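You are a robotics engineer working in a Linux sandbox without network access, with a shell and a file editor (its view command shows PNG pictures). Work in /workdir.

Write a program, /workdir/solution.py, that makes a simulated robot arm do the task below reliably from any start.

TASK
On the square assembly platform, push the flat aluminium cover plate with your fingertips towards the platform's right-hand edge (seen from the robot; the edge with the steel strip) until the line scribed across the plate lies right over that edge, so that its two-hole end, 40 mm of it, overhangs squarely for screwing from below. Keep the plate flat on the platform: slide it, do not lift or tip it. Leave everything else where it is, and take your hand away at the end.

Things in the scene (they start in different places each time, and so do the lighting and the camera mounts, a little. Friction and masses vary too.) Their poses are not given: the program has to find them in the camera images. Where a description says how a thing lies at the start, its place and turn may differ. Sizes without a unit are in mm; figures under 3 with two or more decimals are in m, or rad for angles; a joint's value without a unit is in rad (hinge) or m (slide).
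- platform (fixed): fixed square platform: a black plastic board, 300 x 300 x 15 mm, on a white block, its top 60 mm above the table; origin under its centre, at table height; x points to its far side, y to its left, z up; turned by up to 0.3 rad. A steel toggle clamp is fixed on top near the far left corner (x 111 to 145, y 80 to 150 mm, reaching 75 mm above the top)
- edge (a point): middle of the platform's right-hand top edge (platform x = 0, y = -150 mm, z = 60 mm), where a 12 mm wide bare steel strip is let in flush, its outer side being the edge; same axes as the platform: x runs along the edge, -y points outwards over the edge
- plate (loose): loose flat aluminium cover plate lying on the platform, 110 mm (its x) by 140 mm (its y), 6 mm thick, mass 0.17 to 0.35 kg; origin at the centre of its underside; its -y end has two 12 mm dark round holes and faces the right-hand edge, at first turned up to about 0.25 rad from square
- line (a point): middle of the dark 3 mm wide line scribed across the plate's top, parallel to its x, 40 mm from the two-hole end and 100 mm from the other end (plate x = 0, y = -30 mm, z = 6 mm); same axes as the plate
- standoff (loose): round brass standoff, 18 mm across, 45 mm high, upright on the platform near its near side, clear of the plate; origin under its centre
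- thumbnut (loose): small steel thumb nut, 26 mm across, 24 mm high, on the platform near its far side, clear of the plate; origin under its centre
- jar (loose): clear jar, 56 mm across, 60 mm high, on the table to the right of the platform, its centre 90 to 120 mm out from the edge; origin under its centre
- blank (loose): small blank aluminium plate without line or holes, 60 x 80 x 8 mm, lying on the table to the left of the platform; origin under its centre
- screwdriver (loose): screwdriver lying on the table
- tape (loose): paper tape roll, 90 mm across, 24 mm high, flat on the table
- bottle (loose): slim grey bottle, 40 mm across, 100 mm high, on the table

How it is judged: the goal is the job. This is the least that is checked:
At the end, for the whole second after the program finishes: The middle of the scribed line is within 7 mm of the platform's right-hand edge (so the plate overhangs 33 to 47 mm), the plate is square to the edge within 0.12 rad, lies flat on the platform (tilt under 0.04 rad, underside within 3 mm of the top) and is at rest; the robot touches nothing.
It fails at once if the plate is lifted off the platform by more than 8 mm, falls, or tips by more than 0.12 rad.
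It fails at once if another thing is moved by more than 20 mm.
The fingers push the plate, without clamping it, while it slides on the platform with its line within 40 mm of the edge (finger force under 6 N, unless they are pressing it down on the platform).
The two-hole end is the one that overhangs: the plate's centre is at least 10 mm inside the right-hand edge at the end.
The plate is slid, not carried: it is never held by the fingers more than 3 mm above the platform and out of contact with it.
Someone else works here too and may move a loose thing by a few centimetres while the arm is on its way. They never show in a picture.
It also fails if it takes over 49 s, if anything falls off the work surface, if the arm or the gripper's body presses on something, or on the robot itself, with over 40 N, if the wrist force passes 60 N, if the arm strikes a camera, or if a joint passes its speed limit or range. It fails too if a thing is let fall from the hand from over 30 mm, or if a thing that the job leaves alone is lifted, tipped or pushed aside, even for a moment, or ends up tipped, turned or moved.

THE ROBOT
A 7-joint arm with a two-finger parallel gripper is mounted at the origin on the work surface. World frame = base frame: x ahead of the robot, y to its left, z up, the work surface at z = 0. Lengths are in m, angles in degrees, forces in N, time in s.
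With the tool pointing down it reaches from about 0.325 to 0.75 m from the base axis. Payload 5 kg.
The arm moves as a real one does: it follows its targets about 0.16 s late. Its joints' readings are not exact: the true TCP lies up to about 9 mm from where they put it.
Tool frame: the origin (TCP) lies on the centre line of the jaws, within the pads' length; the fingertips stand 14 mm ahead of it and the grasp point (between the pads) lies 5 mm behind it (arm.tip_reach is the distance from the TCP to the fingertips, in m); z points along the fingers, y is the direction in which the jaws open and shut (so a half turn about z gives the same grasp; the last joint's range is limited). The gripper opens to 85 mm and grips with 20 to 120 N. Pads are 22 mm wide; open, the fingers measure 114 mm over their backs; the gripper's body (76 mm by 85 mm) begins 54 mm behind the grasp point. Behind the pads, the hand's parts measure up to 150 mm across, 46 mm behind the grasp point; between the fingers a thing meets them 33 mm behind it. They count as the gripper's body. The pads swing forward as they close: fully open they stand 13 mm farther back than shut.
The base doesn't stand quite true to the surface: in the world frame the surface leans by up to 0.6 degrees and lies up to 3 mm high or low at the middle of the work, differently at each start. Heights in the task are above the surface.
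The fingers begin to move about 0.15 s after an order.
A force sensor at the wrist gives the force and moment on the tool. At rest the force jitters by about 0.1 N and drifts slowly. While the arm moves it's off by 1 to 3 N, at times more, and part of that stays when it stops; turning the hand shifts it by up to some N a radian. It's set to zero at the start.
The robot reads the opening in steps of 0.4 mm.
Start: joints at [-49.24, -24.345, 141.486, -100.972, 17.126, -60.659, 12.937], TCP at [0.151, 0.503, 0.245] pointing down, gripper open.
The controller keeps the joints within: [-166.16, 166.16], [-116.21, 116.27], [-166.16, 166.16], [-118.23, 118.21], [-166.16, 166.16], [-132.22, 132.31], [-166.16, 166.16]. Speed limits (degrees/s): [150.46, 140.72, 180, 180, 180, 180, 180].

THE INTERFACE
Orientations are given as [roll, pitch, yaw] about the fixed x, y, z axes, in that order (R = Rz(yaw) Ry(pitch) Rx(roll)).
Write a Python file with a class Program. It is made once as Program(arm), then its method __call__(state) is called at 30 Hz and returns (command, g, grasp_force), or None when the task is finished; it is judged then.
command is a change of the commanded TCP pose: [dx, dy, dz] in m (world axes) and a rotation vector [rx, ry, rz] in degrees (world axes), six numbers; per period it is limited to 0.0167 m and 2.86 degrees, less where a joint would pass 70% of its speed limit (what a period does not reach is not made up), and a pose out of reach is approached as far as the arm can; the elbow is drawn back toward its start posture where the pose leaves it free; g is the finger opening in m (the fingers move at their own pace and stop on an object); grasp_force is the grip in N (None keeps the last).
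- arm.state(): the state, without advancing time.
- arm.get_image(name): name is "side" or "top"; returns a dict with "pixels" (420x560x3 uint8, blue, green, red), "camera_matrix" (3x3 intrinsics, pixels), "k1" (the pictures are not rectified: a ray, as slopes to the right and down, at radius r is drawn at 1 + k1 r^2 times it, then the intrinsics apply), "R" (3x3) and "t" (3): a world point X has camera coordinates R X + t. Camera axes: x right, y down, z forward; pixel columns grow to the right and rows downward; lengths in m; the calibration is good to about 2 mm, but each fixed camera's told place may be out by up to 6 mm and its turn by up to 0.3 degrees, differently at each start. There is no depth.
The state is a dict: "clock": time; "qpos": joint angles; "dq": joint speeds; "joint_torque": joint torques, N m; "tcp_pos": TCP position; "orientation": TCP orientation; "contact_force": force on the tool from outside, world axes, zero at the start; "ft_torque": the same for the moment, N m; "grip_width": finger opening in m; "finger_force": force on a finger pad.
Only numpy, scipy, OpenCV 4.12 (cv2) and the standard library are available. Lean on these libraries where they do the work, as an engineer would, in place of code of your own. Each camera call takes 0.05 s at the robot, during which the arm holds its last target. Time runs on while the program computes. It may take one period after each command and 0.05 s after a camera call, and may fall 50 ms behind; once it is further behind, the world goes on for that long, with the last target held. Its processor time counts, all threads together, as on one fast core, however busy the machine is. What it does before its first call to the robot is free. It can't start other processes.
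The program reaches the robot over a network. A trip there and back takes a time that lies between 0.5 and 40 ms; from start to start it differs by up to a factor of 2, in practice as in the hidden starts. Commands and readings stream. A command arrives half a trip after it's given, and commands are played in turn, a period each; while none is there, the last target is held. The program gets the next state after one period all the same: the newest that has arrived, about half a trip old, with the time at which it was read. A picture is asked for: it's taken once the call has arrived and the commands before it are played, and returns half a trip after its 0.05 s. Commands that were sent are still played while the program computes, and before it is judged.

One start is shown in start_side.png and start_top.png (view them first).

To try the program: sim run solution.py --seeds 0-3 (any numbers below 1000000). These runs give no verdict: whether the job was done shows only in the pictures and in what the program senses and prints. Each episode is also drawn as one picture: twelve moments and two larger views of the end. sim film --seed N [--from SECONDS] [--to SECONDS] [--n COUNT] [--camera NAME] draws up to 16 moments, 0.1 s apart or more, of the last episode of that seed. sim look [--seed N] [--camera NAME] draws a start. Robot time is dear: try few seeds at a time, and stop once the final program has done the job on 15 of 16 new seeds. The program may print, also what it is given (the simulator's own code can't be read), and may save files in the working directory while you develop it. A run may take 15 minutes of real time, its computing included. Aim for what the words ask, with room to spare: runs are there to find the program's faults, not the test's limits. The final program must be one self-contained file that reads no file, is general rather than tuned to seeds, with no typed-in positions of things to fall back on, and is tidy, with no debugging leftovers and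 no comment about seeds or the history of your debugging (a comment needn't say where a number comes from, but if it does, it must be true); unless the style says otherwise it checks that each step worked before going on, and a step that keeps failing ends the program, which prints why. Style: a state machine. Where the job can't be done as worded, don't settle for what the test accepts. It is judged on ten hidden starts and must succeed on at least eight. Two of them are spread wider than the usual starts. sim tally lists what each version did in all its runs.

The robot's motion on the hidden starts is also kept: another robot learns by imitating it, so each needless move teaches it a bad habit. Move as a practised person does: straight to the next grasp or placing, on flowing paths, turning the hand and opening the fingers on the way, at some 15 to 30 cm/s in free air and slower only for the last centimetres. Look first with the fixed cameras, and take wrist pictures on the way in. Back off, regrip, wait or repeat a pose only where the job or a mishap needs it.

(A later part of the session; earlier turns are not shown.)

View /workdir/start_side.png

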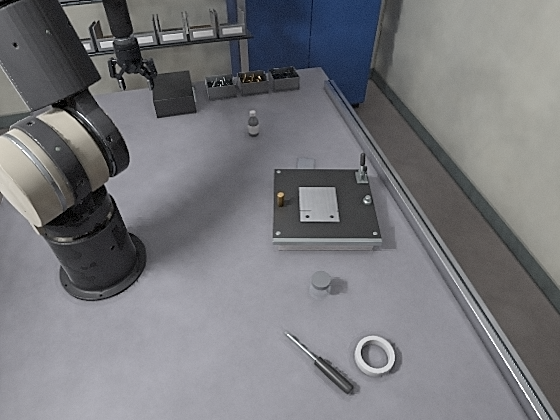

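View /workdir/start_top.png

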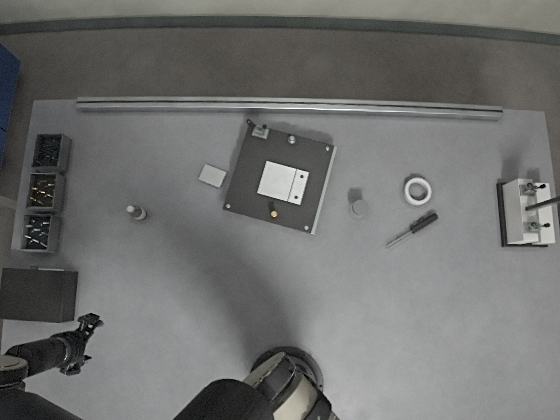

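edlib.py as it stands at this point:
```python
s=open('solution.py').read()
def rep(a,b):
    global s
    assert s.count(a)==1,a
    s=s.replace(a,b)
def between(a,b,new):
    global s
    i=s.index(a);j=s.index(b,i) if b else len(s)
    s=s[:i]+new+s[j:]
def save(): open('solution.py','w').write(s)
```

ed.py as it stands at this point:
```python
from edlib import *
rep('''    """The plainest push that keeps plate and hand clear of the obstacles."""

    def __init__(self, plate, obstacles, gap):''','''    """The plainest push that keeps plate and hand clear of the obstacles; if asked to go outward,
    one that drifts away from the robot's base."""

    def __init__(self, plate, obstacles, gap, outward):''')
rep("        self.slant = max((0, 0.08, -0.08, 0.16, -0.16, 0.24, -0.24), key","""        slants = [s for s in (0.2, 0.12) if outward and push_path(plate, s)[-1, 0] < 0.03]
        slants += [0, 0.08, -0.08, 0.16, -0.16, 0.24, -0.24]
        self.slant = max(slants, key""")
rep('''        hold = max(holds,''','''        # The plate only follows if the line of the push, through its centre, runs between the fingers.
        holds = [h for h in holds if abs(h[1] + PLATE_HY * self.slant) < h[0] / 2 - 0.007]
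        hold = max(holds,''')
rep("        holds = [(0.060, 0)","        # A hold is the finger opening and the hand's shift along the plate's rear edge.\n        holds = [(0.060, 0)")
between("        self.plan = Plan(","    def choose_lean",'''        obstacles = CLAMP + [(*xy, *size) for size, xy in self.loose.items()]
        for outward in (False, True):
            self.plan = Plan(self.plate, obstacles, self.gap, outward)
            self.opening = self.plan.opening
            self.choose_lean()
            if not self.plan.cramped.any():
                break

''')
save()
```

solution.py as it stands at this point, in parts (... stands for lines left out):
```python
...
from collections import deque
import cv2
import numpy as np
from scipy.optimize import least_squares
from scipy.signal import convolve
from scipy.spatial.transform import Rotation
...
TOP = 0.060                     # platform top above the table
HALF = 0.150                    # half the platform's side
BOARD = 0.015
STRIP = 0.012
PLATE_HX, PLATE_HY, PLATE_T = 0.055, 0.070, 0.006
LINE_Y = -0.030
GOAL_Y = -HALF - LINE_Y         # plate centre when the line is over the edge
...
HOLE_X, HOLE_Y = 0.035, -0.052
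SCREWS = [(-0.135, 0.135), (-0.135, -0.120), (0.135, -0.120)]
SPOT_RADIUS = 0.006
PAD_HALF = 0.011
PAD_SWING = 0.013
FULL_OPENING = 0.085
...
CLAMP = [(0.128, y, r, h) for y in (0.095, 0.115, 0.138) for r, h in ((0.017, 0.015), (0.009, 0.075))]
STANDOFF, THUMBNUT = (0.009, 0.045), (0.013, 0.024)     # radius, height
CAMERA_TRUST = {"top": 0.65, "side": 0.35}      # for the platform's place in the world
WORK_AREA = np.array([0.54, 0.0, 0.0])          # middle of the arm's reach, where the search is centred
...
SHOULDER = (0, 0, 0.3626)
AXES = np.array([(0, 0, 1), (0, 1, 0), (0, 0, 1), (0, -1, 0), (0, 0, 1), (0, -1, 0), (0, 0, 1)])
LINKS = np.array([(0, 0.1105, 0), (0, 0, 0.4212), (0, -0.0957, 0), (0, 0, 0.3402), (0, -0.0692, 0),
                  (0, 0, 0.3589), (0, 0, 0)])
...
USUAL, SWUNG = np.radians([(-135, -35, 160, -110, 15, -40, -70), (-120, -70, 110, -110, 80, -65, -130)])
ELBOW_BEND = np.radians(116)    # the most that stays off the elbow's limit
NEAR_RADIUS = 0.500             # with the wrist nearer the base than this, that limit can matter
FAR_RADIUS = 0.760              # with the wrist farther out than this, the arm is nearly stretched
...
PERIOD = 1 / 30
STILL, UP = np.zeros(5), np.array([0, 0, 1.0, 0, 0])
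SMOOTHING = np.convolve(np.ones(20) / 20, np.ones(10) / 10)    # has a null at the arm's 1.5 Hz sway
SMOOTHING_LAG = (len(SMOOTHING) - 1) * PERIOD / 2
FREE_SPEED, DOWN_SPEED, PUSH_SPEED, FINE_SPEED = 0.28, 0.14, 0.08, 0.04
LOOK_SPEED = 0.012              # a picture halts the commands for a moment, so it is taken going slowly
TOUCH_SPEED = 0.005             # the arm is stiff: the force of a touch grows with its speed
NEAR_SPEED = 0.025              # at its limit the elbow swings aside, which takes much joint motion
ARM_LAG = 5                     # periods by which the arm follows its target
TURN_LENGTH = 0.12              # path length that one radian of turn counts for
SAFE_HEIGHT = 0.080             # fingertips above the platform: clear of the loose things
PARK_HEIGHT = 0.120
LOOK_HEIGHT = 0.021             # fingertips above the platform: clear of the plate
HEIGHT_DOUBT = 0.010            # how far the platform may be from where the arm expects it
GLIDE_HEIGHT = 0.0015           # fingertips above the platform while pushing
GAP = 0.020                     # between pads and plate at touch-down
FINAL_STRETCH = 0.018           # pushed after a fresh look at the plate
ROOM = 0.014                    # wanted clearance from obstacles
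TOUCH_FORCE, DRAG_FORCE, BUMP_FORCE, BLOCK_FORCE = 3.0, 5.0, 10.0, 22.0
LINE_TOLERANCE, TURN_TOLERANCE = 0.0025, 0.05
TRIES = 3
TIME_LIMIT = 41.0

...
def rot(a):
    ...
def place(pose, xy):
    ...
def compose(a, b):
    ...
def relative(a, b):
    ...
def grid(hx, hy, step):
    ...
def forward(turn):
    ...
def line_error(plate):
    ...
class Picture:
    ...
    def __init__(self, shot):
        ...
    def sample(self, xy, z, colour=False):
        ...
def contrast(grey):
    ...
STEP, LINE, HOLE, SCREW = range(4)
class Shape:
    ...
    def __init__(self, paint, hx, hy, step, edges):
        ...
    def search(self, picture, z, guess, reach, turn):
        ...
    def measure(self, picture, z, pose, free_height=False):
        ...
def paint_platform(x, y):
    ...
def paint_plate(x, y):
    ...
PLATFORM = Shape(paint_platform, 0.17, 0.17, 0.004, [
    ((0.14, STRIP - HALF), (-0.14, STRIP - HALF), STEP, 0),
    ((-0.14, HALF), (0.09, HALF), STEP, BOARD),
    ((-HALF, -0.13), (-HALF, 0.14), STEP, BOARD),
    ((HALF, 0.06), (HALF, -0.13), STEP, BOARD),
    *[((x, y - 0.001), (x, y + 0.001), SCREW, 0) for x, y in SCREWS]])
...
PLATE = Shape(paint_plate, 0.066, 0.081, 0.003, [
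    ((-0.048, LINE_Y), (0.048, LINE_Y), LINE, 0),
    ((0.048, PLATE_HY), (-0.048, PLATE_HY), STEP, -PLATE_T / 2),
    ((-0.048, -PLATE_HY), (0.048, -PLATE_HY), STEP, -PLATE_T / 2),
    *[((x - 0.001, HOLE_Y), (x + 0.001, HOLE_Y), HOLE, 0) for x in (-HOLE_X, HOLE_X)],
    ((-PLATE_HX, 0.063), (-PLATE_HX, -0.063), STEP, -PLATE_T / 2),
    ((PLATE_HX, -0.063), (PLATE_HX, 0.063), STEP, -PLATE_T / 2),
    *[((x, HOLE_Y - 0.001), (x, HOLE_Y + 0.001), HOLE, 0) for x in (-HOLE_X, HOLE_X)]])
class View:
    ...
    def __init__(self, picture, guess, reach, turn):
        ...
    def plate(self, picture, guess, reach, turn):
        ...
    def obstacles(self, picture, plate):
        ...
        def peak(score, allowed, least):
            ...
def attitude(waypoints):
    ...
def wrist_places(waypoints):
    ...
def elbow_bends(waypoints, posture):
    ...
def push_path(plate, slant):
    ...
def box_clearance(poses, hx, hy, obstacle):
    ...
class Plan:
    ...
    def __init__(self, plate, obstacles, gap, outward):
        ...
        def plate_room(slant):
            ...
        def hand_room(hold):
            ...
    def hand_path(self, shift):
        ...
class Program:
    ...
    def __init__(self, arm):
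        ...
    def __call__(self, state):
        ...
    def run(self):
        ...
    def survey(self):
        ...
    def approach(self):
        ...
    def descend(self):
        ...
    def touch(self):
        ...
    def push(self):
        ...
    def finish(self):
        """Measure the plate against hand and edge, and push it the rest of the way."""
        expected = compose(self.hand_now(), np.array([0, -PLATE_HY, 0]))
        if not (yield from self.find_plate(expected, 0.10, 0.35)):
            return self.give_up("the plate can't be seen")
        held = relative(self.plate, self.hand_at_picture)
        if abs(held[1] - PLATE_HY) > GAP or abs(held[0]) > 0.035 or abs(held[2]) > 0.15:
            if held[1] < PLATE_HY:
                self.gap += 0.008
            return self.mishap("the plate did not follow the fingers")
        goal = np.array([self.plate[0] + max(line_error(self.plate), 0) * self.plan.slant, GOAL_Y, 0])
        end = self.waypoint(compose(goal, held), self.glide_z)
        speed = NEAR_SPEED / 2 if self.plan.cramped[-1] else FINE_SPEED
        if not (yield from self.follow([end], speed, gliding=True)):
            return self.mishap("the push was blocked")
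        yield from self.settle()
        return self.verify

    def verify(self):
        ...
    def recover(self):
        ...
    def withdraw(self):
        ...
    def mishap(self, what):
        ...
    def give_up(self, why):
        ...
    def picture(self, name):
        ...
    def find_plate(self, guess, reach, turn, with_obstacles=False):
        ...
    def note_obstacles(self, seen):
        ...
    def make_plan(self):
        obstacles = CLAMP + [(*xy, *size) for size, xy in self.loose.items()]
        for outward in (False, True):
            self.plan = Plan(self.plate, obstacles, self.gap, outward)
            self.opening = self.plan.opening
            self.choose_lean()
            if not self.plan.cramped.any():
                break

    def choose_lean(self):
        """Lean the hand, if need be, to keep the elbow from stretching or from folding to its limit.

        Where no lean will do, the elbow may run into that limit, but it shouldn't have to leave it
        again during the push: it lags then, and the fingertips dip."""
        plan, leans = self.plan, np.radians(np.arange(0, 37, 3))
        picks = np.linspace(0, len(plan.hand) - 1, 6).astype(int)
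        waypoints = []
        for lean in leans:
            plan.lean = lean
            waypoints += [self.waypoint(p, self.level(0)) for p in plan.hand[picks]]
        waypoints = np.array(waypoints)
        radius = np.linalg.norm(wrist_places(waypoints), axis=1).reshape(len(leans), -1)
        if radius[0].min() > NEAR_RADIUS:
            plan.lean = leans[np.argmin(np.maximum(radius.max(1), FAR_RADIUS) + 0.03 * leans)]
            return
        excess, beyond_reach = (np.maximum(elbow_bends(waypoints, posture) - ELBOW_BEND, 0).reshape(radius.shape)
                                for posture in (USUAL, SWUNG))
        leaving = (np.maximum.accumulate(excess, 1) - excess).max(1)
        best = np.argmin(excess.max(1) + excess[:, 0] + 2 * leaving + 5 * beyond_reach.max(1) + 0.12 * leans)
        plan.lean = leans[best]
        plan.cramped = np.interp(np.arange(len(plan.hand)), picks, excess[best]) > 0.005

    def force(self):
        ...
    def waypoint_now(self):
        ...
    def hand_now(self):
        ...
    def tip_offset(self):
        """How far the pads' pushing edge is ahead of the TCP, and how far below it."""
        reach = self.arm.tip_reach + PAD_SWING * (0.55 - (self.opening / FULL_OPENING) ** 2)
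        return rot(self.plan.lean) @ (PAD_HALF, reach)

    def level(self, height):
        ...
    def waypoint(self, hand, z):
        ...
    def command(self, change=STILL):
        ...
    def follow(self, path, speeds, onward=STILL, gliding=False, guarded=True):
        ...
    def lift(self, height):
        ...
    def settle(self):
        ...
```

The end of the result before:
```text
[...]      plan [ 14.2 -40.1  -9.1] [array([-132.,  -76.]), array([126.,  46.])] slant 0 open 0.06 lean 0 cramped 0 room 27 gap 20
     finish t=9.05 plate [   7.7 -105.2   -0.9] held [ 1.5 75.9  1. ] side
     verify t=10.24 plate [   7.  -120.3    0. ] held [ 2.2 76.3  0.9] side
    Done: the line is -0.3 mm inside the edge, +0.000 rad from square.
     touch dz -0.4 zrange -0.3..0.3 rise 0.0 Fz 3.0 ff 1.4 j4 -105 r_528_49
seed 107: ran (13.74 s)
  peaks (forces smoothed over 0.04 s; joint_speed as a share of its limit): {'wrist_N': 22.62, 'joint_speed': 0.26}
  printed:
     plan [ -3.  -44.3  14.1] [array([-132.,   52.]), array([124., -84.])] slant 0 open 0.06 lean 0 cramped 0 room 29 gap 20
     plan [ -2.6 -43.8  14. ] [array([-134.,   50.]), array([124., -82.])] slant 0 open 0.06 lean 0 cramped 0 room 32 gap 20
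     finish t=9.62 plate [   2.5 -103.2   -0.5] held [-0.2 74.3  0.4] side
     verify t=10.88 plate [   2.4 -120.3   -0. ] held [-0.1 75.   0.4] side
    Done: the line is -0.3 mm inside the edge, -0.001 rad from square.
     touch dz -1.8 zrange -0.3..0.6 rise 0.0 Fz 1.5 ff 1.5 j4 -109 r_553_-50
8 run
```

```bash
cd /workdir; cat > ed.py <<'E'
from edlib import *
rep("GAP = 0.020 ","GAP = 0.022 ")
rep("FINAL_STRETCH = 0.018","FINAL_STRETCH = 0.021")
rep("abs(held[1] - PLATE_HY) > GAP or","abs(held[1] - PLATE_HY) > 0.028 or")
rep("self.choose_lean()","self.choose_lean(self.target[4])")
rep("def choose_lean(self):","def choose_lean(self, present):")
rep("0.03 * leans)","0.03 * abs(leans - present))")
between("        excess, beyond_reach =","        plan.lean = leans[best]",'''        excess, if_swung = (np.maximum(elbow_bends(waypoints, posture) - ELBOW_BEND, 0).reshape(radius.shape)
                            for posture in (USUAL, SWUNG))
        leaving = (np.maximum.accumulate(excess, 1) - excess).max(1)
        unreachable = np.minimum(excess, if_swung).max(1)
        best = np.argmin(excess.max(1) + excess[:, 0] + 2 * leaving + 5 * unreachable + 0.12 * abs(leans - present))
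''')
rep("        reach = self.arm.tip_reach + PAD_SWING","        # The pads swing on an arc; tip_reach fits the touches with the fingers about three quarters open.\n        reach = self.arm.tip_reach + PAD_SWING")
save()
E
python3 ed.py; cat solution.py hook.txt - > f2.py <<'E'
_P=Program
class Program(_P):
    def choose_lean(s,p): s.plan.lean=np.radians(36)
E
sim run f2.py --seeds 102 | grep -v drawn; cat solution.py
```

```text
seed 102: ran (13.61 s)
  peaks (forces smoothed over 0.04 s; joint_speed as a share of its limit): {'wrist_N': 9.92, 'joint_speed': 0.6}
  printed:
     plan [  3.8 -19.5   2. ] [array([-126.,  -42.]), array([126.,  10.])] slant 0 open 0.06 lean 36 cramped 0 room 47 gap 22
     descend t=3.45 plate [  4.2 -19.1   1.9] held [-0.5 91.7  0.2] side
     plan [  4.2 -19.1   1.9] [array([-126.,  -40.]), array([124.,   8.])] slant 0 open 0.06 lean 36 cramped 0 room 47 gap 22
     push t=7.34 plate [  4.2 -19.1   1.9] held [ 0.5 92.7 -0. ] side
     finish t=9.53 plate [   3.9 -103.6   -0.8] held [ 0.2 78.2  0.8] side
     verify t=10.74 plate [   3.9 -120.1   -0.2] held [-0.  78.5  0.9] side
    Done: the line is -0.1 mm inside the edge, -0.003 rad from square.
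     touch dz -2.5 zrange -0.2..0.5 rise 0.0 Fz 1.2 ff 0.5 j4 -111 r_457_73
1 run
"""Slide the cover plate until its scribed line lies over the platform's right-hand edge.

The two fingertips, held apart, push the plate's rear edge, so the plate follows the hand's turn.
The platform's height is found by touch. The plate is measured against the platform within each
camera's own view, so that the errors in the cameras' and the arm's calibration cancel.

States: survey -> approach -> descend -> touch -> push -> finish -> verify -> withdraw,
with "recover" leading back to descend after a mishap.

Lengths are in m and angles in rad. A pose is (x, y, turn), in the platform's frame unless it says
otherwise. A waypoint is (x, y, z, turn, lean) of the TCP in the world: at turn 0 the jaws open along
x, and lean tilts the hand about that direction, wrist first, which keeps both fingertips level.
"""
from collections import deque

import cv2
import numpy as np
from scipy.optimize import least_squares
from scipy.signal import convolve
from scipy.spatial.transform import Rotation

cv2.setNumThreads(1)

# The scene and the hand.
TOP = 0.060                     # platform top above the table
HALF = 0.150                    # half the platform's side
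BOARD = 0.015
STRIP = 0.012
PLATE_HX, PLATE_HY, PLATE_T = 0.055, 0.070, 0.006
LINE_Y = -0.030
GOAL_Y = -HALF - LINE_Y         # plate centre when the line is over the edge
# The plate's holes and the platform's screw heads, as measured in pictures.
HOLE_X, HOLE_Y = 0.035, -0.052
SCREWS = [(-0.135, 0.135), (-0.135, -0.120), (0.135, -0.120)]
SPOT_RADIUS = 0.006
PAD_HALF = 0.011
PAD_SWING = 0.013
FULL_OPENING = 0.085
# Obstacles are upright cylinders (x, y, radius, height): here the clamp's base and its levers.
CLAMP = [(0.128, y, r, h) for y in (0.095, 0.115, 0.138) for r, h in ((0.017, 0.015), (0.009, 0.075))]
STANDOFF, THUMBNUT = (0.009, 0.045), (0.013, 0.024)     # radius, height
CAMERA_TRUST = {"top": 0.65, "side": 0.35}      # for the platform's place in the world
WORK_AREA = np.array([0.54, 0.0, 0.0])          # middle of the arm's reach, where the search is centred

# The arm, as fitted to its joint and TCP readings: each joint's axis and the link that follows it.
SHOULDER = (0, 0, 0.3626)
AXES = np.array([(0, 0, 1), (0, 1, 0), (0, 0, 1), (0, -1, 0), (0, 0, 1), (0, -1, 0), (0, 0, 1)])
LINKS = np.array([(0, 0.1105, 0), (0, 0, 0.4212), (0, -0.0957, 0), (0, 0, 0.3402), (0, -0.0692, 0),
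                  (0, 0, 0.3589), (0, 0, 0)])
# Rough joint angles when working straight ahead: the usual ones, and with the elbow swung aside.
USUAL, SWUNG = np.radians([(-135, -35, 160, -110, 15, -40, -70), (-120, -70, 110, -110, 80, -65, -130)])
ELBOW_BEND = np.radians(116)    # the most that stays off the elbow's limit
NEAR_RADIUS = 0.500             # with the wrist nearer the base than this, that limit can matter
FAR_RADIUS = 0.760              # with the wrist farther out than this, the arm is nearly stretched

# Motion.
PERIOD = 1 / 30
STILL, UP = np.zeros(5), np.array([0, 0, 1.0, 0, 0])
SMOOTHING = np.convolve(np.ones(20) / 20, np.ones(10) / 10)    # has a null at the arm's 1.5 Hz sway
SMOOTHING_LAG = (len(SMOOTHING) - 1) * PERIOD / 2
FREE_SPEED, DOWN_SPEED, PUSH_SPEED, FINE_SPEED = 0.28, 0.14, 0.08, 0.04
LOOK_SPEED = 0.012              # a picture halts the commands for a moment, so it is taken going slowly
TOUCH_SPEED = 0.005             # the arm is stiff: the force of a touch grows with its speed
NEAR_SPEED = 0.025              # at its limit the elbow swings aside, which takes much joint motion
ARM_LAG = 5                     # periods by which the arm follows its target
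TURN_LENGTH = 0.12              # path length that one radian of turn counts for
SAFE_HEIGHT = 0.080             # fingertips above the platform: clear of the loose things
PARK_HEIGHT = 0.120
LOOK_HEIGHT = 0.021             # fingertips above the platform: clear of the plate
HEIGHT_DOUBT = 0.010            # how far the platform may be from where the arm expects it
GLIDE_HEIGHT = 0.0015           # fingertips above the platform while pushing
GAP = 0.022                     # between pads and plate at touch-down
FINAL_STRETCH = 0.021           # pushed after a fresh look at the plate
ROOM = 0.014                    # wanted clearance from obstacles
TOUCH_FORCE, DRAG_FORCE, BUMP_FORCE, BLOCK_FORCE = 3.0, 5.0, 10.0, 22.0
LINE_TOLERANCE, TURN_TOLERANCE = 0.0025, 0.05
TRIES = 3
TIME_LIMIT = 41.0


# ---------------------------------------------------------------- plane geometry

def rot(a):
    return np.array([[np.cos(a), -np.sin(a)], [np.sin(a), np.cos(a)]])


def place(pose, xy):
    """Points given in the frame of a pose, in that frame's parent."""
    return np.asarray(xy) @ rot(pose[2]).T + pose[:2]


def compose(a, b):
    return np.append(place(a, b[:2]), a[2] + b[2])


def relative(a, b):
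    """Pose b seen from pose a."""
    return np.append((b[:2] - a[:2]) @ rot(a[2]), b[2] - a[2])


def grid(hx, hy, step):
    """Points of a centred grid; columns run along x and rows along y."""
    nx, ny = round(hx / step), round(hy / step)
    return np.stack(np.meshgrid(np.arange(-nx, nx + 1), np.arange(-ny, ny + 1)), -1) * step


def forward(turn):
    """The direction of pushing, as a change of waypoint."""
    return np.array([np.sin(turn), -np.cos(turn), 0, 0, 0])


def line_error(plate):
    """How far the middle of the line still is inside the edge."""
    return place(plate, (0, LINE_Y))[1] + HALF


# ---------------------------------------------------------------- vision

class Picture:
    """A camera picture that can be sampled at world points."""

    def __init__(self, shot):
        self.bgr = shot["pixels"]
        self.grey = cv2.cvtColor(self.bgr, cv2.COLOR_BGR2GRAY).astype(np.float32)
        self.K, self.k1 = np.asarray(shot["camera_matrix"]), shot["k1"]
        self.R, self.t = np.asarray(shot["R"]), np.asarray(shot["t"])
        self.eye = -self.R.T @ self.t

    def sample(self, xy, z, colour=False):
        u, v, w = (r[0] * xy[..., 0] + r[1] * xy[..., 1] + (r[2] * z + t) for r, t in zip(self.R, self.t))
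        u, v = u / w, v / w
        bend = 1 + self.k1 * (u * u + v * v)
        col = (self.K[0, 0] * u * bend + self.K[0, 2]).astype(np.float32)
        row = (self.K[1, 1] * v * bend + self.K[1, 2]).astype(np.float32)
        return cv2.remap(self.bgr if colour else self.grey, col, row, cv2.INTER_LINEAR,
                         borderMode=cv2.BORDER_REPLICATE)


def contrast(grey):
    """Local contrast, limited so that glare counts no more than a plain edge."""
    log = np.log(grey + 20).astype(np.float32)
    return np.tanh((cv2.GaussianBlur(log, (0, 0), 0.6) - cv2.GaussianBlur(log, (0, 0), 2.0)) / 0.08)


STEP, LINE, HOLE, SCREW = range(4)


class Shape:
    """A flat thing's look from above (for searching) and its edges (for measuring).

    An edge is (start, end, kind, depth). A STEP is brighter on its left, a LINE is thin and dark, and
    a HOLE or a SCREW crosses the middle of a dark or a bright spot. Where the camera sees the side
    face, the outline lies abs(depth) under the top; depth is positive if that face looks to the left.
    """

    def __init__(self, paint, hx, hy, step, edges):
        self.step, self.radius = step, np.hypot(hx, hy)
        pixels = grid(hx, hy, step)
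        within_pixel = grid(step / 3, step / 3, step / 3).reshape(-1, 2)
        self.template = contrast(np.mean([paint(*np.moveaxis(pixels + o, -1, 0)) for o in within_pixel], 0))
        rows = []
        for k, (a, b, kind, depth) in enumerate(edges):
            span = np.subtract(b, a)
            length = np.linalg.norm(span)
            normal = rot(np.pi / 2) @ span / length
            rows += [(*p, *normal, kind, depth, k) for p in np.linspace(a, b, max(round(length / 0.008), 6))]
        rows = np.array(rows)
        self.point, self.normal = rows[:, :2], rows[:, 2:4]
        self.kind, self.depth, self.edge = rows[:, 4].astype(int), rows[:, 5], rows[:, 6].astype(int)
        # Screw heads are small but, unlike an outline, can't be mimicked by a shadow.
        to_screws = np.linalg.norm(pixels[..., None, :] - self.point[self.kind == SCREW], axis=-1)
        self.template[(to_screws < 2 * SPOT_RADIUS).any(-1)] *= 4

    def search(self, picture, z, guess, reach, turn):
        """World pose of the best match within reach and turn of the guess."""
        half = self.radius + reach
        view = contrast(picture.sample(place(guess, grid(half, half, self.step)), z))
        middle = (view.shape[0] - 1) / 2
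        n = round(reach / self.step)
        rows, cols = self.template.shape[0] + 2 * n, self.template.shape[1] + 2 * n
        count = int(np.ceil(turn * self.radius / (2 * self.step)))
        best_score, best = -np.inf, guess
        for a in np.linspace(-turn, turn, 2 * count + 1):
            warp = np.column_stack([rot(a), middle - rot(a) @ [(cols - 1) / 2, (rows - 1) / 2]])
            turned = cv2.warpAffine(view, warp, (cols, rows), flags=cv2.INTER_LINEAR | cv2.WARP_INVERSE_MAP)
            _, score, _, at = cv2.minMaxLoc(cv2.matchTemplate(turned, self.template, cv2.TM_CCORR))
            if score > best_score:
                best_score, best = score, compose(guess, np.append(rot(a) @ (np.array(at) - n) * self.step, a))
        return best

    def measure(self, picture, z, pose, free_height=False):
        """Fit the edges to the picture: world pose, height, and the share of each edge that fits."""
        prior = np.diag(1 / np.array([0.02, 0.02, 0.2, 0.006 if free_height else 1e-5]))
        for reach in (14, 8):
            point, normal = place(pose, self.point), self.normal @ rot(pose[2]).T
            slope = np.sum((picture.eye[:2] - point) * normal, 1) / (picture.eye[2] - z)
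            face = np.where(slope * self.depth > 0, slope * abs(self.depth), 0.0)
            sigma = np.hypot(0.0007, face / 2)

            pad = 16
            across = np.arange(-reach - pad, reach + pad + 1) * 0.0005
            probe = point[:, None] + (face[:, None] + across)[..., None] * normal[:, None]
            along = (normal @ rot(np.pi / 2))[:, None]
            profile = np.mean([picture.sample(probe + s * along, z) for s in (-0.003, 0, 0.003)], 0)
            profile = cv2.GaussianBlur(profile, (7, 1), 1.5)
            at = {k: profile[:, pad + k:pad + k + 2 * reach + 1] for k in range(-pad, pad + 1)}
            spot = (at[pad] + at[-pad]) / 2 - (at[-6] + at[0] + at[6]) / 3
            response = np.choose(self.kind[:, None], [at[3] - at[-3], (at[7] + at[-7]) / 2 - at[0], spot, -spot])
            peak = response.argmax(1)
            seen = (response.max(1) > 5) & (peak > 0) & (peak < 2 * reach)
            offset = across[pad + peak]

            lever = point - pose[:2]
            jac = np.column_stack([normal, lever[:, 0] * normal[:, 1] - lever[:, 1] * normal[:, 0], -slope])
            A = np.vstack([(jac / sigma[:, None])[seen], prior])
            b = np.append((offset / sigma)[seen], np.zeros(4))
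            change = least_squares(lambda x: A @ x - b, np.zeros(4), lambda x: A.copy(), loss="cauchy",
                                   x_scale="jac", xtol=1e-3, ftol=1e-4).x
            pose, z = pose + change[:3], z + change[3]
        fits = seen & (abs(offset - jac @ change) < 0.001 + 1.5 * sigma)
        return pose, z, np.bincount(self.edge, fits) / np.bincount(self.edge)


def paint_platform(x, y):
    inside = (abs(x) < HALF) & (abs(y) < HALF)
    steel = (y < STRIP - HALF) | np.any([np.hypot(x - sx, y - sy) < SPOT_RADIUS for sx, sy in SCREWS], 0)
    return np.where(inside, np.where(steel, 160.0, 65.0), 110.0)


def paint_plate(x, y):
    inside = (abs(x) < PLATE_HX) & (abs(y) < PLATE_HY)
    marked = (abs(y - LINE_Y) < 0.0015) | (np.hypot(abs(x) - HOLE_X, y - HOLE_Y) < SPOT_RADIUS)
    return np.where(inside & ~marked, 170.0, 65.0)


PLATFORM = Shape(paint_platform, 0.17, 0.17, 0.004, [
    ((0.14, STRIP - HALF), (-0.14, STRIP - HALF), STEP, 0),
    ((-0.14, HALF), (0.09, HALF), STEP, BOARD),
    ((-HALF, -0.13), (-HALF, 0.14), STEP, BOARD),
    ((HALF, 0.06), (HALF, -0.13), STEP, BOARD),
    *[((x, y - 0.001), (x, y + 0.001), SCREW, 0) for x, y in SCREWS]])
# The plate's five edges that run along its x come first, then the four along its y.
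PLATE = Shape(paint_plate, 0.066, 0.081, 0.003, [
    ((-0.048, LINE_Y), (0.048, LINE_Y), LINE, 0),
    ((0.048, PLATE_HY), (-0.048, PLATE_HY), STEP, -PLATE_T / 2),
    ((-0.048, -PLATE_HY), (0.048, -PLATE_HY), STEP, -PLATE_T / 2),
    *[((x - 0.001, HOLE_Y), (x + 0.001, HOLE_Y), HOLE, 0) for x in (-HOLE_X, HOLE_X)],
    ((-PLATE_HX, 0.063), (-PLATE_HX, -0.063), STEP, -PLATE_T / 2),
    ((PLATE_HX, -0.063), (PLATE_HX, 0.063), STEP, -PLATE_T / 2),
    *[((x, HOLE_Y - 0.001), (x, HOLE_Y + 0.001), HOLE, 0) for x in (-HOLE_X, HOLE_X)]])


class View:
    """The platform as one camera sees it; things on it are measured against that."""

    def __init__(self, picture, guess, reach, turn):
        rough = PLATFORM.search(picture, TOP, guess, reach, turn)
        self.pose, self.z, fit = PLATFORM.measure(picture, TOP, rough, free_height=True)
        self.found = fit[0] > 0.6 and fit[1:].sum() > 2.4
        ray = np.append(self.pose[:2], self.z) - picture.eye
        self.world = np.append(self.pose[:2] + ray[:2] * (TOP - self.z) / ray[2], self.pose[2])

    def plate(self, picture, guess, reach, turn):
        """The plate's pose, or None if it doesn't show well enough."""
        z = self.z + PLATE_T
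        rough = PLATE.search(picture, z, compose(self.pose, guess), reach, turn)
        pose, _, fit = PLATE.measure(picture, z, rough)
        good = fit[:5].sum() > 2.2 and fit[5:].sum() > 1.8
        return relative(self.pose, pose) if good else None

    def obstacles(self, picture, plate):
        """The standoff (by its colour) and the thumb nut (as a blob), each None if not seen."""
        step = 0.002
        xy = grid(HALF, HALF, step)
        x, y = np.moveaxis(xy, -1, 0)

        def peak(score, allowed, least):
            score = np.where(allowed, score, -np.inf)
            at = np.unravel_index(score.argmax(), score.shape)
            return xy[at] if score[at] > least else None
< truncated lines 293-399 >
...__init__(self, arm):
        self.arm = arm
        self.state = None
        self.target = None          # the waypoint last commanded
        self.sent = deque(maxlen=ARM_LAG)      # the latest changes to it
        self.velocity = STILL
        self.glide_z = None
        self.opening = FULL_OPENING
        self.views = {}
        self.frame = None           # the platform's pose in the world
        self.plate = None
        self.loose = {}
        self.plan = None
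        self.gap = GAP
        self.top = TOP              # the platform's height as the arm expects to read it
        self.rest_force = np.zeros(3)
        self.mishaps = self.nudges = 0
        self.steps = self.run()

    def __call__(self, state):
        self.state = state
        return next(self.steps, None)

    def run(self):
        self.target = self.waypoint_now()
        current = self.survey
        while current is not None:
            if self.state["clock"] > TIME_LIMIT and current != self.withdraw:
                current = self.give_up("out of time")
            current = yield from current()

    # ---- states

    def survey(self):
        """Find the platform in both cameras, and the things on it."""
        for _ in range(TRIES):
            pictures = {name: self.picture(name) for name in CAMERA_TRUST}
            self.views, self.plate, search = {}, None, (WORK_AREA, 0.28, 0.5)
            for name, picture in pictures.items():
                view = View(picture, *search)
                if not view.found:
                    continue
                self.views[name], search = view, (view.world, 0.04, 0.02)
                if self.plate is None:
                    self.plate = view.plate(picture, np.zeros(3), 0.10, 0.55)
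                    if self.plate is not None:
                        self.note_obstacles(view.obstacles(picture, self.plate))
            if self.plate is not None:
                self.frame = np.average([view.world for view in self.views.values()], axis=0,
                                        weights=[CAMERA_TRUST[name] for name in self.views])
                self.make_plan()
                return self.approach
            yield self.command()
        print("Stopped: the platform and the plate were not found in the pictures.")
        return None

    def approach(self):
        """Sweep to just above the touch-down place, turning the hand and setting the fingers on the way."""
        above, low = (self.waypoint(self.plan.hand[0], self.level(h)) for h in (SAFE_HEIGHT, LOOK_HEIGHT))
        sweep = np.linspace(self.target, above, 21)[1:]
        share = np.linspace(0, 1, 21)[1:]
        sweep[:, 4] *= share
        # Bend the path outwards where the wrist would pass too near the base.
        wrist = wrist_places(sweep)
        radius = np.linalg.norm(wrist, axis=1)
        least = NEAR_RADIUS - max(NEAR_RADIUS - radius[-1], 0) * share ** 2
        sweep[:, :2] += wrist * np.maximum(least / radius - 1, 0)[:, None]
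        sink = -LOOK_SPEED * UP
        path, speeds = [*sweep, low - sink * SMOOTHING_LAG], [FREE_SPEED] * len(sweep) + [DOWN_SPEED]
        if not (yield from self.follow(path, speeds, sink)):
            return self.mishap("the hand met something on its way")
        return self.descend

    def descend(self):
        """Look again, since things may have been moved, and come down behind the plate."""
        if not (yield from self.find_plate(self.plate, 0.08, 0.5, with_obstacles=True)):
            return self.give_up("the plate can't be seen")
        self.make_plan()
        if self.plan.room < -0.005:
            return self.give_up("there is no clear way to push the plate")
        sink = -TOUCH_SPEED * UP
        low = self.waypoint(self.plan.hand[0], self.level(HEIGHT_DOUBT))
        if not (yield from self.follow([low - sink * SMOOTHING_LAG], DOWN_SPEED, sink)):
            self.top += HEIGHT_DOUBT / 2
            return self.mishap("the hand met something on its way down")
        return self.touch

    def touch(self):
        """Feel for the platform, then hold the fingertips just clear of it."""
        forces = []
        while self.target[2] > self.level(-HEIGHT_DOUBT - 0.007):
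            forces.append(self.state["contact_force"])
            self.rest_force = np.median(forces[-12:], axis=0)
            if self.force()[2] > TOUCH_FORCE:
                self.glide_z = self.state["tcp_pos"][2] + GLIDE_HEIGHT
                self.velocity = STILL
                yield self.command((self.glide_z - self.target[2]) * UP)
                for _ in range(3 * ARM_LAG):
                    yield self.command()
                    if self.force()[2] < TOUCH_FORCE:
                        break
                return self.push
            yield self.command(-TOUCH_SPEED * PERIOD * UP)
        self.gap *= 0.6
        self.top -= HEIGHT_DOUBT / 2
        return self.mishap("the fingertips did not meet the platform")

    def push(self):
        """Push the plate square and most of the way to the edge."""
        if not (yield from self.find_plate(self.plate, 0.08, 0.5)):
            return self.give_up("the plate can't be seen")
        if np.any(abs(relative(self.plan.plate, self.plate)) > (0.008, 0.008, 0.08)):
            return self.mishap("the plate was moved")
        count = 1 + np.sum(self.plan.plate_path[:, 1] > GOAL_Y + FINAL_STRETCH + LOOK_SPEED * SMOOTHING_LAG)
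        path = [self.waypoint(p, self.glide_z) for p in self.plan.hand[:count]]
        speeds = np.where(self.plan.cramped[:count], NEAR_SPEED, PUSH_SPEED)
        if not (yield from self.follow(path, speeds, LOOK_SPEED * forward(self.frame[2]), gliding=True)):
            return self.mishap("the push was blocked")
        return self.finish

    def finish(self):
        """Measure the plate against hand and edge, and push it the rest of the way."""
        expected = compose(self.hand_now(), np.array([0, -PLATE_HY, 0]))
        if not (yield from self.find_plate(expected, 0.10, 0.35)):
            return self.give_up("the plate can't be seen")
        held = relative(self.plate, self.hand_at_picture)
        if abs(held[1] - PLATE_HY) > 0.028 or abs(held[0]) > 0.035 or abs(held[2]) > 0.15:
            if held[1] < PLATE_HY:
                self.gap += 0.008
            return self.mishap("the plate did not follow the fingers")
        goal = np.array([self.plate[0] + max(line_error(self.plate), 0) * self.plan.slant, GOAL_Y, 0])
        end = self.waypoint(compose(goal, held), self.glide_z)
        speed = NEAR_SPEED / 2 if self.plan.cramped[-1] else FINE_SPEED
        if not (yield from self.follow([end], speed, gliding=True)):
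            return self.mishap("the push was blocked")
        yield from self.settle()
        return self.verify

    def verify(self):
        """Check that the line lies squarely over the edge."""
        if not (yield from self.find_plate(np.array([self.plate[0], GOAL_Y, 0]), 0.04, 0.2)):
            return self.give_up("the plate can't be seen")
        left, turn = line_error(self.plate), self.plate[2]
        report = f"the line is {left * 1000:+.1f} mm inside the edge, {turn:+.3f} rad from square"
        if left > LINE_TOLERANCE:
            self.nudges += 1
            return self.finish if self.nudges <= TRIES else self.give_up(report)
        if left < -2 * LINE_TOLERANCE or abs(turn) > TURN_TOLERANCE:
            return self.give_up(report + ", which pushing on can't mend")
        print(f"Done: {report}.")
        return self.withdraw

    def recover(self):
        """Lift the hand off for another try."""
        yield from self.lift(LOOK_HEIGHT + PLATE_T)
        return self.approach if self.target[2] > self.level(SAFE_HEIGHT) else self.descend

    def withdraw(self):
        """Take the hand away."""
        yield from self.lift(PARK_HEIGHT)
        return None

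    def mishap(self, what):
        self.mishaps += 1
        if self.mishaps >= TRIES:
            return self.give_up(what)
        print(f"Trying again: {what}.")
        return self.recover

    def give_up(self, why):
        print(f"Stopped: {why}.")
        return self.withdraw

    # ---- sensing

    def picture(self, name):
        return Picture(self.arm.get_image(name))

    def find_plate(self, guess, reach, turn, with_obstacles=False):
        """Update the plate's pose; the side camera comes first, as the arm hides less from it."""
        for _ in range(TRIES):
            for name, view in reversed(self.views.items()):
                picture = self.picture(name)
                self.state = self.arm.state()
                plate = view.plate(picture, guess, reach, turn)
                if plate is not None:
                    self.plate, self.hand_at_picture = plate, self.hand_now()
                    if with_obstacles and name == "side":
                        self.note_obstacles(view.obstacles(picture, plate))
                    return True
            yield self.command()
        return False

    def note_obstacles(self, seen):
        self.loose.update({size: xy for size, xy in seen.items() if xy is not None})

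    def make_plan(self):
        obstacles = CLAMP + [(*xy, *size) for size, xy in self.loose.items()]
        for outward in (False, True):
            self.plan = Plan(self.plate, obstacles, self.gap, outward)
            self.opening = self.plan.opening
            self.choose_lean(self.target[4])
            if not self.plan.cramped.any():
                break

    def choose_lean(self, present):
        """Lean the hand, if need be, to keep the elbow from stretching or from folding to its limit.

        Where no lean will do, the elbow may run into that limit, but it shouldn't have to leave it
        again during the push: it lags then, and the fingertips dip."""
        plan, leans = self.plan, np.radians(np.arange(0, 37, 3))
        picks = np.linspace(0, len(plan.hand) - 1, 6).astype(int)
        waypoints = []
        for lean in leans:
            plan.lean = lean
            waypoints += [self.waypoint(p, self.level(0)) for p in plan.hand[picks]]
        waypoints = np.array(waypoints)
        radius = np.linalg.norm(wrist_places(waypoints), axis=1).reshape(len(leans), -1)
        if radius[0].min() > NEAR_RADIUS:
            plan.lean = leans[np.argmin(np.maximum(radius.max(1), FAR_RADIUS) + 0.03 * abs(leans - present))]
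            return
        excess, if_swung = (np.maximum(elbow_bends(waypoints, posture) - ELBOW_BEND, 0).reshape(radius.shape)
                            for posture in (USUAL, SWUNG))
        leaving = (np.maximum.accumulate(excess, 1) - excess).max(1)
        unreachable = np.minimum(excess, if_swung).max(1)
        best = np.argmin(excess.max(1) + excess[:, 0] + 2 * leaving + 5 * unreachable + 0.12 * abs(leans - present))
        plan.lean = leans[best]
        plan.cramped = np.interp(np.arange(len(plan.hand)), picks, excess[best]) > 0.005

    def force(self):
        return self.state["contact_force"] - self.rest_force

    def waypoint_now(self):
        tool = Rotation.from_euler("xyz", self.state["orientation"], degrees=True)
        turn, _, lean = (tool * attitude(STILL).inv()).as_euler("ZYX")
        return np.append(self.state["tcp_pos"], (turn, lean))

    def hand_now(self):
        """The pose of the pads' pushing edge, as the arm reads it."""
        tcp = relative(self.frame, self.waypoint_now()[[0, 1, 3]])
        return compose(tcp, np.array([0, -self.tip_offset()[0], 0]))

    # ---- moving

    def tip_offset(self):
        """How far the pads' pushing edge is ahead of the TCP, and how far below it."""
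        # The pads swing on an arc; tip_reach fits the touches with the fingers about three quarters open.
        reach = self.arm.tip_reach + PAD_SWING * (0.55 - (self.opening / FULL_OPENING) ** 2)
        return rot(self.plan.lean) @ (PAD_HALF, reach)

    def level(self, height):
        """TCP height that should put the fingertips this far above the platform."""
        return self.top + height + self.tip_offset()[1]

    def waypoint(self, hand, z):
        x, y, turn = compose(self.frame, compose(hand, np.array([0, self.tip_offset()[0], 0])))
        return np.array([x, y, z, turn, self.plan.lean])

    def command(self, change=STILL):
        """Shift the target. The controller drops what it can't reach, so at low speed the tally of the
        target is drawn towards what the readings say it is."""
        if len(self.sent) == ARM_LAG and np.abs(self.sent)[:, :3].max() < FINE_SPEED * PERIOD:
            self.target = self.target + 0.15 * (self.waypoint_now() + np.sum(self.sent, axis=0) - self.target)
        self.sent.append(change)
        spin = attitude(self.target + change) * attitude(self.target).inv()
        self.target = self.target + change
        return [*change[:3], *spin.as_rotvec(degrees=True)], self.opening, None

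    def follow(self, path, speeds, onward=STILL, gliding=False, guarded=True):
        """Run along the waypoints with the corners and the changes of speed smoothed, passing into
        the onward velocity. If the hand is blocked, it gives way and False is returned. Gliding over
        the platform, it holds its height and rises where the fingertips drag."""
        path = np.vstack([self.target + self.velocity * SMOOTHING_LAG, path])
        lengths = np.linalg.norm(np.diff(path, axis=0) * (1, 1, 1, TURN_LENGTH, TURN_LENGTH), axis=1)
        times = np.append(0, np.cumsum(lengths / speeds))
        ticks = np.linspace(0, times[-1], int(times[-1] / PERIOD) + 2)
        steps = np.diff([np.interp(ticks, times, column) for column in path.T]).T
        before, after = (np.tile(v, (len(SMOOTHING) - 1, 1)) * PERIOD for v in (self.velocity, onward))
        self.velocity = STILL
        for step in convolve(np.vstack([before, steps, after]), SMOOTHING[:, None], "valid"):
            force = self.force()
            if guarded and np.linalg.norm(force) > (BLOCK_FORCE if gliding else BUMP_FORCE):
                yield self.command(np.clip(0.003 * UP - np.sum(self.sent, axis=0), -0.008, 0.008))
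                return False
            if gliding:
                rise = 0.00002 * force[2] if force[2] > DRAG_FORCE else 0.0
                self.glide_z += rise
                step[2] = rise + 0.03 * (self.glide_z - self.state["tcp_pos"][2])
            yield self.command(step)
        self.velocity = onward
        return True

    def lift(self, height):
        """Ease back from the plate and rise, in one curve."""
        self.velocity = STILL
        back = self.target - 0.008 * forward(self.target[3]) + 0.001 * UP
        up = back + max(self.level(height) - back[2], 0) * UP
        yield from self.follow([back, up], [FINE_SPEED, FREE_SPEED], guarded=False)

    def settle(self):
        """Let the arm catch up with its target."""
        for _ in range(8):
            if np.linalg.norm(self.target[:3] - self.state["tcp_pos"]) < 0.0005:
                break
            yield self.command()
```

```bash
cd /workdir; cat > ed.py <<'E'
from edlib import *
rep("TURN_LENGTH = 0.12              # path length that one radian of turn counts for","PATH_SCALE = (1, 1, 1, 0.12, 0.3)       # path length that a unit of each waypoint entry counts for")
rep("(1, 1, 1, TURN_LENGTH, TURN_LENGTH)","PATH_SCALE")
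rep("        self.plate = None\n        self.loose = {}\n","        self.plate = None\n        self.hand_at_picture = None\n        self.loose = {}             # places of the standoff and the thumb nut, by their size\n")
rep("        for reach in (14, 8):\n","        for reach in (14, 8):       # like all offsets across an edge, in samples of half a millimetre\n")
rep('with "recover" leading back to descend after a mishap.','with "recover" leading back for another try after a mishap.')
save()
E
python3 ed.py; sim run solution.py --seeds 200-207
```

```text
seed 200: ran (12.84 s)
  peaks (forces smoothed over 0.04 s; joint_speed as a share of its limit): {'wrist_N': 21.15, 'joint_speed': 0.29}
  printed:
    Done: the line is -0.6 mm inside the edge, -0.019 rad from square.
seed 201: ran (14.27 s)
  peaks (forces smoothed over 0.04 s; joint_speed as a share of its limit): {'wrist_N': 18.02, 'joint_speed': 0.3}
  printed:
    Done: the line is -0.1 mm inside the edge, +0.002 rad from square.
seed 202: ran (14.11 s)
  peaks (forces smoothed over 0.04 s; joint_speed as a share of its limit): {'wrist_N': 12.21, 'joint_speed': 0.37}
  printed:
    Done: the line is -0.3 mm inside the edge, +0.001 rad from square.
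seed 203: ran (13.44 s)
  peaks (forces smoothed over 0.04 s; joint_speed as a share of its limit): {'wrist_N': 23.31, 'joint_speed': 0.29}
  printed:
    Done: the line is -0.2 mm inside the edge, -0.004 rad from square.
seed 204: ran (12.27 s)
  peaks (forces smoothed over 0.04 s; joint_speed as a share of its limit): {'wrist_N': 17.27, 'joint_speed': 0.28}
  printed:
    Done: the line is -0.3 mm inside the edge, -0.021 rad from square.
seed 205: ran (13.81 s)
  peaks (forces smoothed over 0.04 s; joint_speed as a share of its limit): {'wrist_N': 15.4, 'joint_speed': 0.3}
  printed:
    Done: the line is +0.0 mm inside the edge, -0.006 rad from square.
seed 206: ran (13.77 s)
  peaks (forces smoothed over 0.04 s; joint_speed as a share of its limit): {'wrist_N': 13.94, 'joint_speed': 0.3}
  printed:
    Done: the line is -0.1 mm inside the edge, -0.001 rad from square.
seed 207: ran (13.21 s)
  peaks (forces smoothed over 0.04 s; joint_speed as a share of its limit): {'wrist_N': 29.85, 'joint_speed': 0.26}
  printed:
    Done: the line is -0.8 mm inside the edge, -0.001 rad from square.
seed 200 drawn, picture: /workdir/pics/film_63_200.png
seed 201 drawn, picture: /workdir/pics/film_63_201.png
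seed 202 drawn, picture: /workdir/pics/film_63_202.png
seed 203 drawn, picture: /workdir/pics/film_63_203.png
seed 204 drawn, picture: /workdir/pics/film_63_204.png
seed 205 drawn, picture: /workdir/pics/film_63_205.png
seed 206 drawn, picture: /workdir/pics/film_63_206.png
seed 207 drawn, picture: /workdir/pics/film_63_207.png
8 run
```

```bash
cd /workdir; sim run solution.py --seeds 208-215 | grep -v drawn; python3 - <<'E'
import cv2,glob,numpy as np
T=[]
for s in range(200,216):
    im=cv2.imread(glob.glob(f'/workdir/pics/film_*_{s}.png')[0])[675:,600:]
    im=cv2.resize(im[110:330,180:450],None,fx=1.8,fy=1.8,interpolation=cv2.INTER_CUBIC);cv2.putText(im,str(s),(5,20),0,.7,(0,255,255),2);T.append(im)
cv2.imwrite('/workdir/m.png',np.vstack([np.hstack(T[i:i+4]) for i in range(0,16,4)]))
E
sim tally | tail -4
```

View /workdir/m.png

```text
seed 208: ran (13.74 s)
  peaks (forces smoothed over 0.04 s; joint_speed as a share of its limit): {'wrist_N': 15.03, 'joint_speed': 0.3}
  printed:
    Done: the line is -0.1 mm inside the edge, +0.002 rad from square.
seed 209: ran (13.17 s)
  peaks (forces smoothed over 0.04 s; joint_speed as a share of its limit): {'wrist_N': 32.07, 'joint_speed': 0.29}
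  printed:
    Done: the line is -0.8 mm inside the edge, -0.004 rad from square.
seed 210: ran (13.84 s)
  peaks (forces smoothed over 0.04 s; joint_speed as a share of its limit): {'wrist_N': 17.98, 'joint_speed': 0.3}
  printed:
    Done: the line is -0.0 mm inside the edge, -0.000 rad from square.
seed 211: ran (14.21 s)
  peaks (forces smoothed over 0.04 s; joint_speed as a share of its limit): {'wrist_N': 15.88, 'joint_speed': 0.3}
  printed:
    Done: the line is -0.2 mm inside the edge, +0.001 rad from square.
seed 212: ran (13.66 s, 0.05 s of it while the program computed)
  peaks (forces smoothed over 0.04 s; joint_speed as a share of its limit): {'wrist_N': 8.82, 'joint_speed': 0.32}
  printed:
    Done: the line is -0.3 mm inside the edge, -0.003 rad from square.
seed 213: ran (13.61 s)
  peaks (forces smoothed over 0.04 s; joint_speed as a share of its limit): {'wrist_N': 14.18, 'joint_speed': 0.3}
  printed:
    Done: the line is -0.2 mm inside the edge, -0.003 rad from square.
seed 214: ran (13.81 s)
  peaks (forces smoothed over 0.04 s; joint_speed as a share of its limit): {'wrist_N': 11.5, 'joint_speed': 0.58}
  printed:
    Done: the line is -0.2 mm inside the edge, +0.001 rad from square.
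seed 215: ran (13.67 s)
  peaks (forces smoothed over 0.04 s; joint_speed as a share of its limit): {'wrist_N': 27.75, 'joint_speed': 0.25}
  printed:
    Done: the line is -0.3 mm inside the edge, +0.001 rad from square.
8 run
version 14, dbg.py: 1 runs, on seeds 11; peak wrist force 17 N, highest fall 0 mm, largest shift of a thing to be left alone 0 mm
version 15, dbg.py: 9 runs, on seeds 11,100-107; peak wrist force 23 N, highest fall 0 mm, largest shift of a thing to be left alone 0 mm
version 16, f2.py: 1 runs, on seeds 102; peak wrist force 10 N, highest fall 0 mm, largest shift of a thing to be left alone 0 mm
version 17, solution.py as it stands: 16 runs, on seeds 200-215; peak wrist force 32 N, highest fall 0 mm, largest shift of a thing to be left alone 0 mm
```

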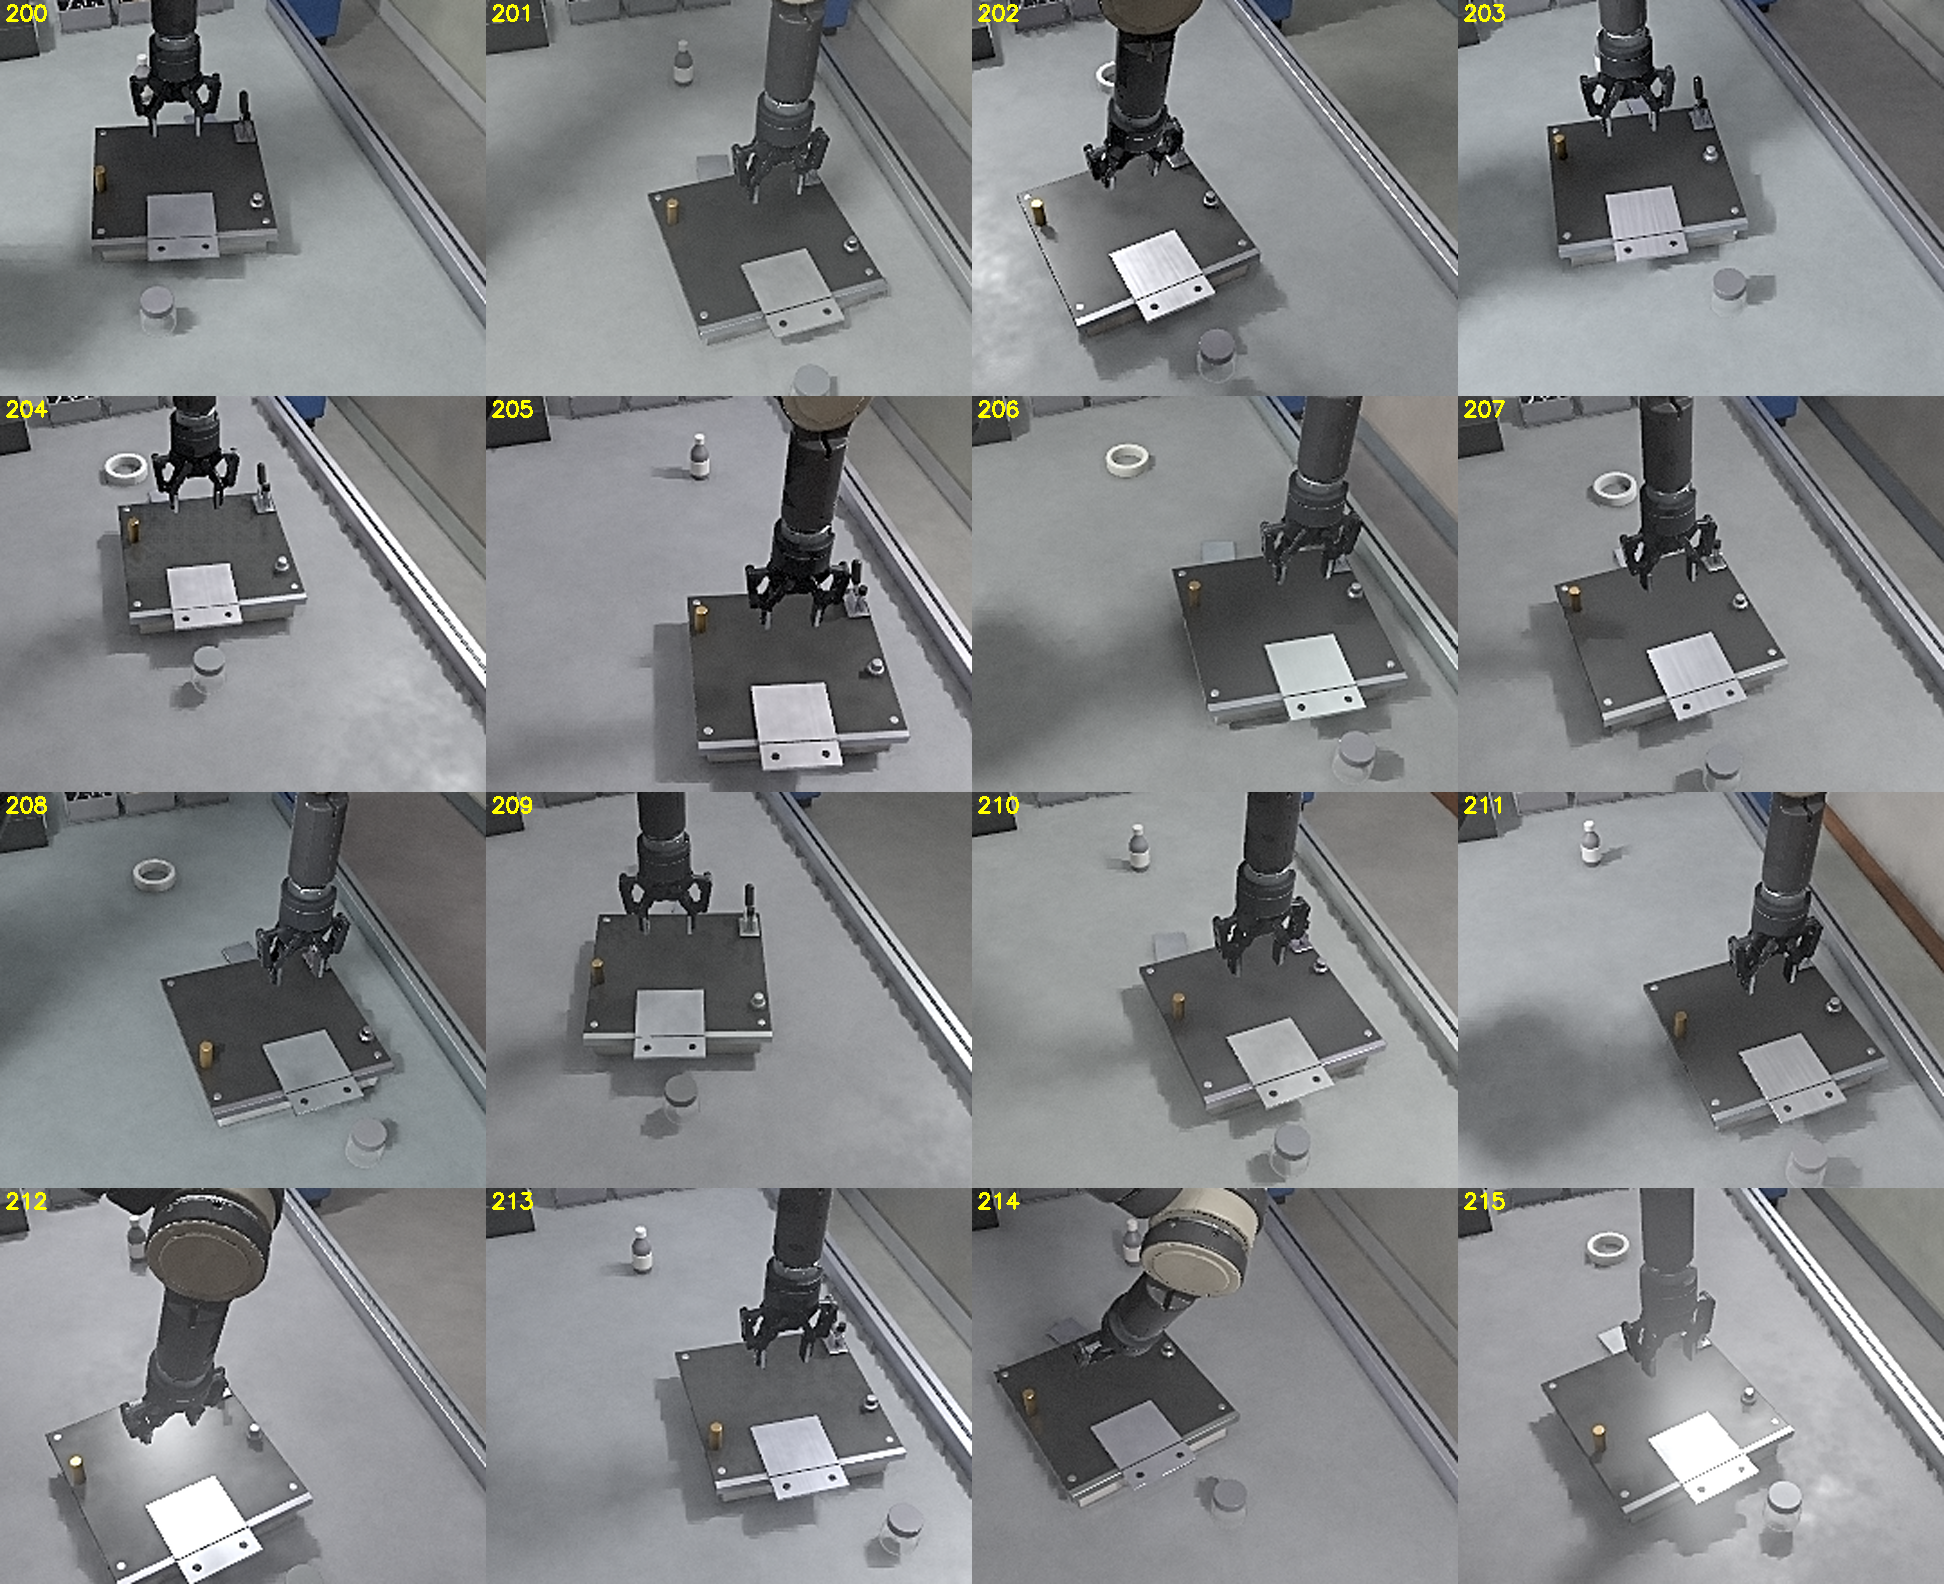

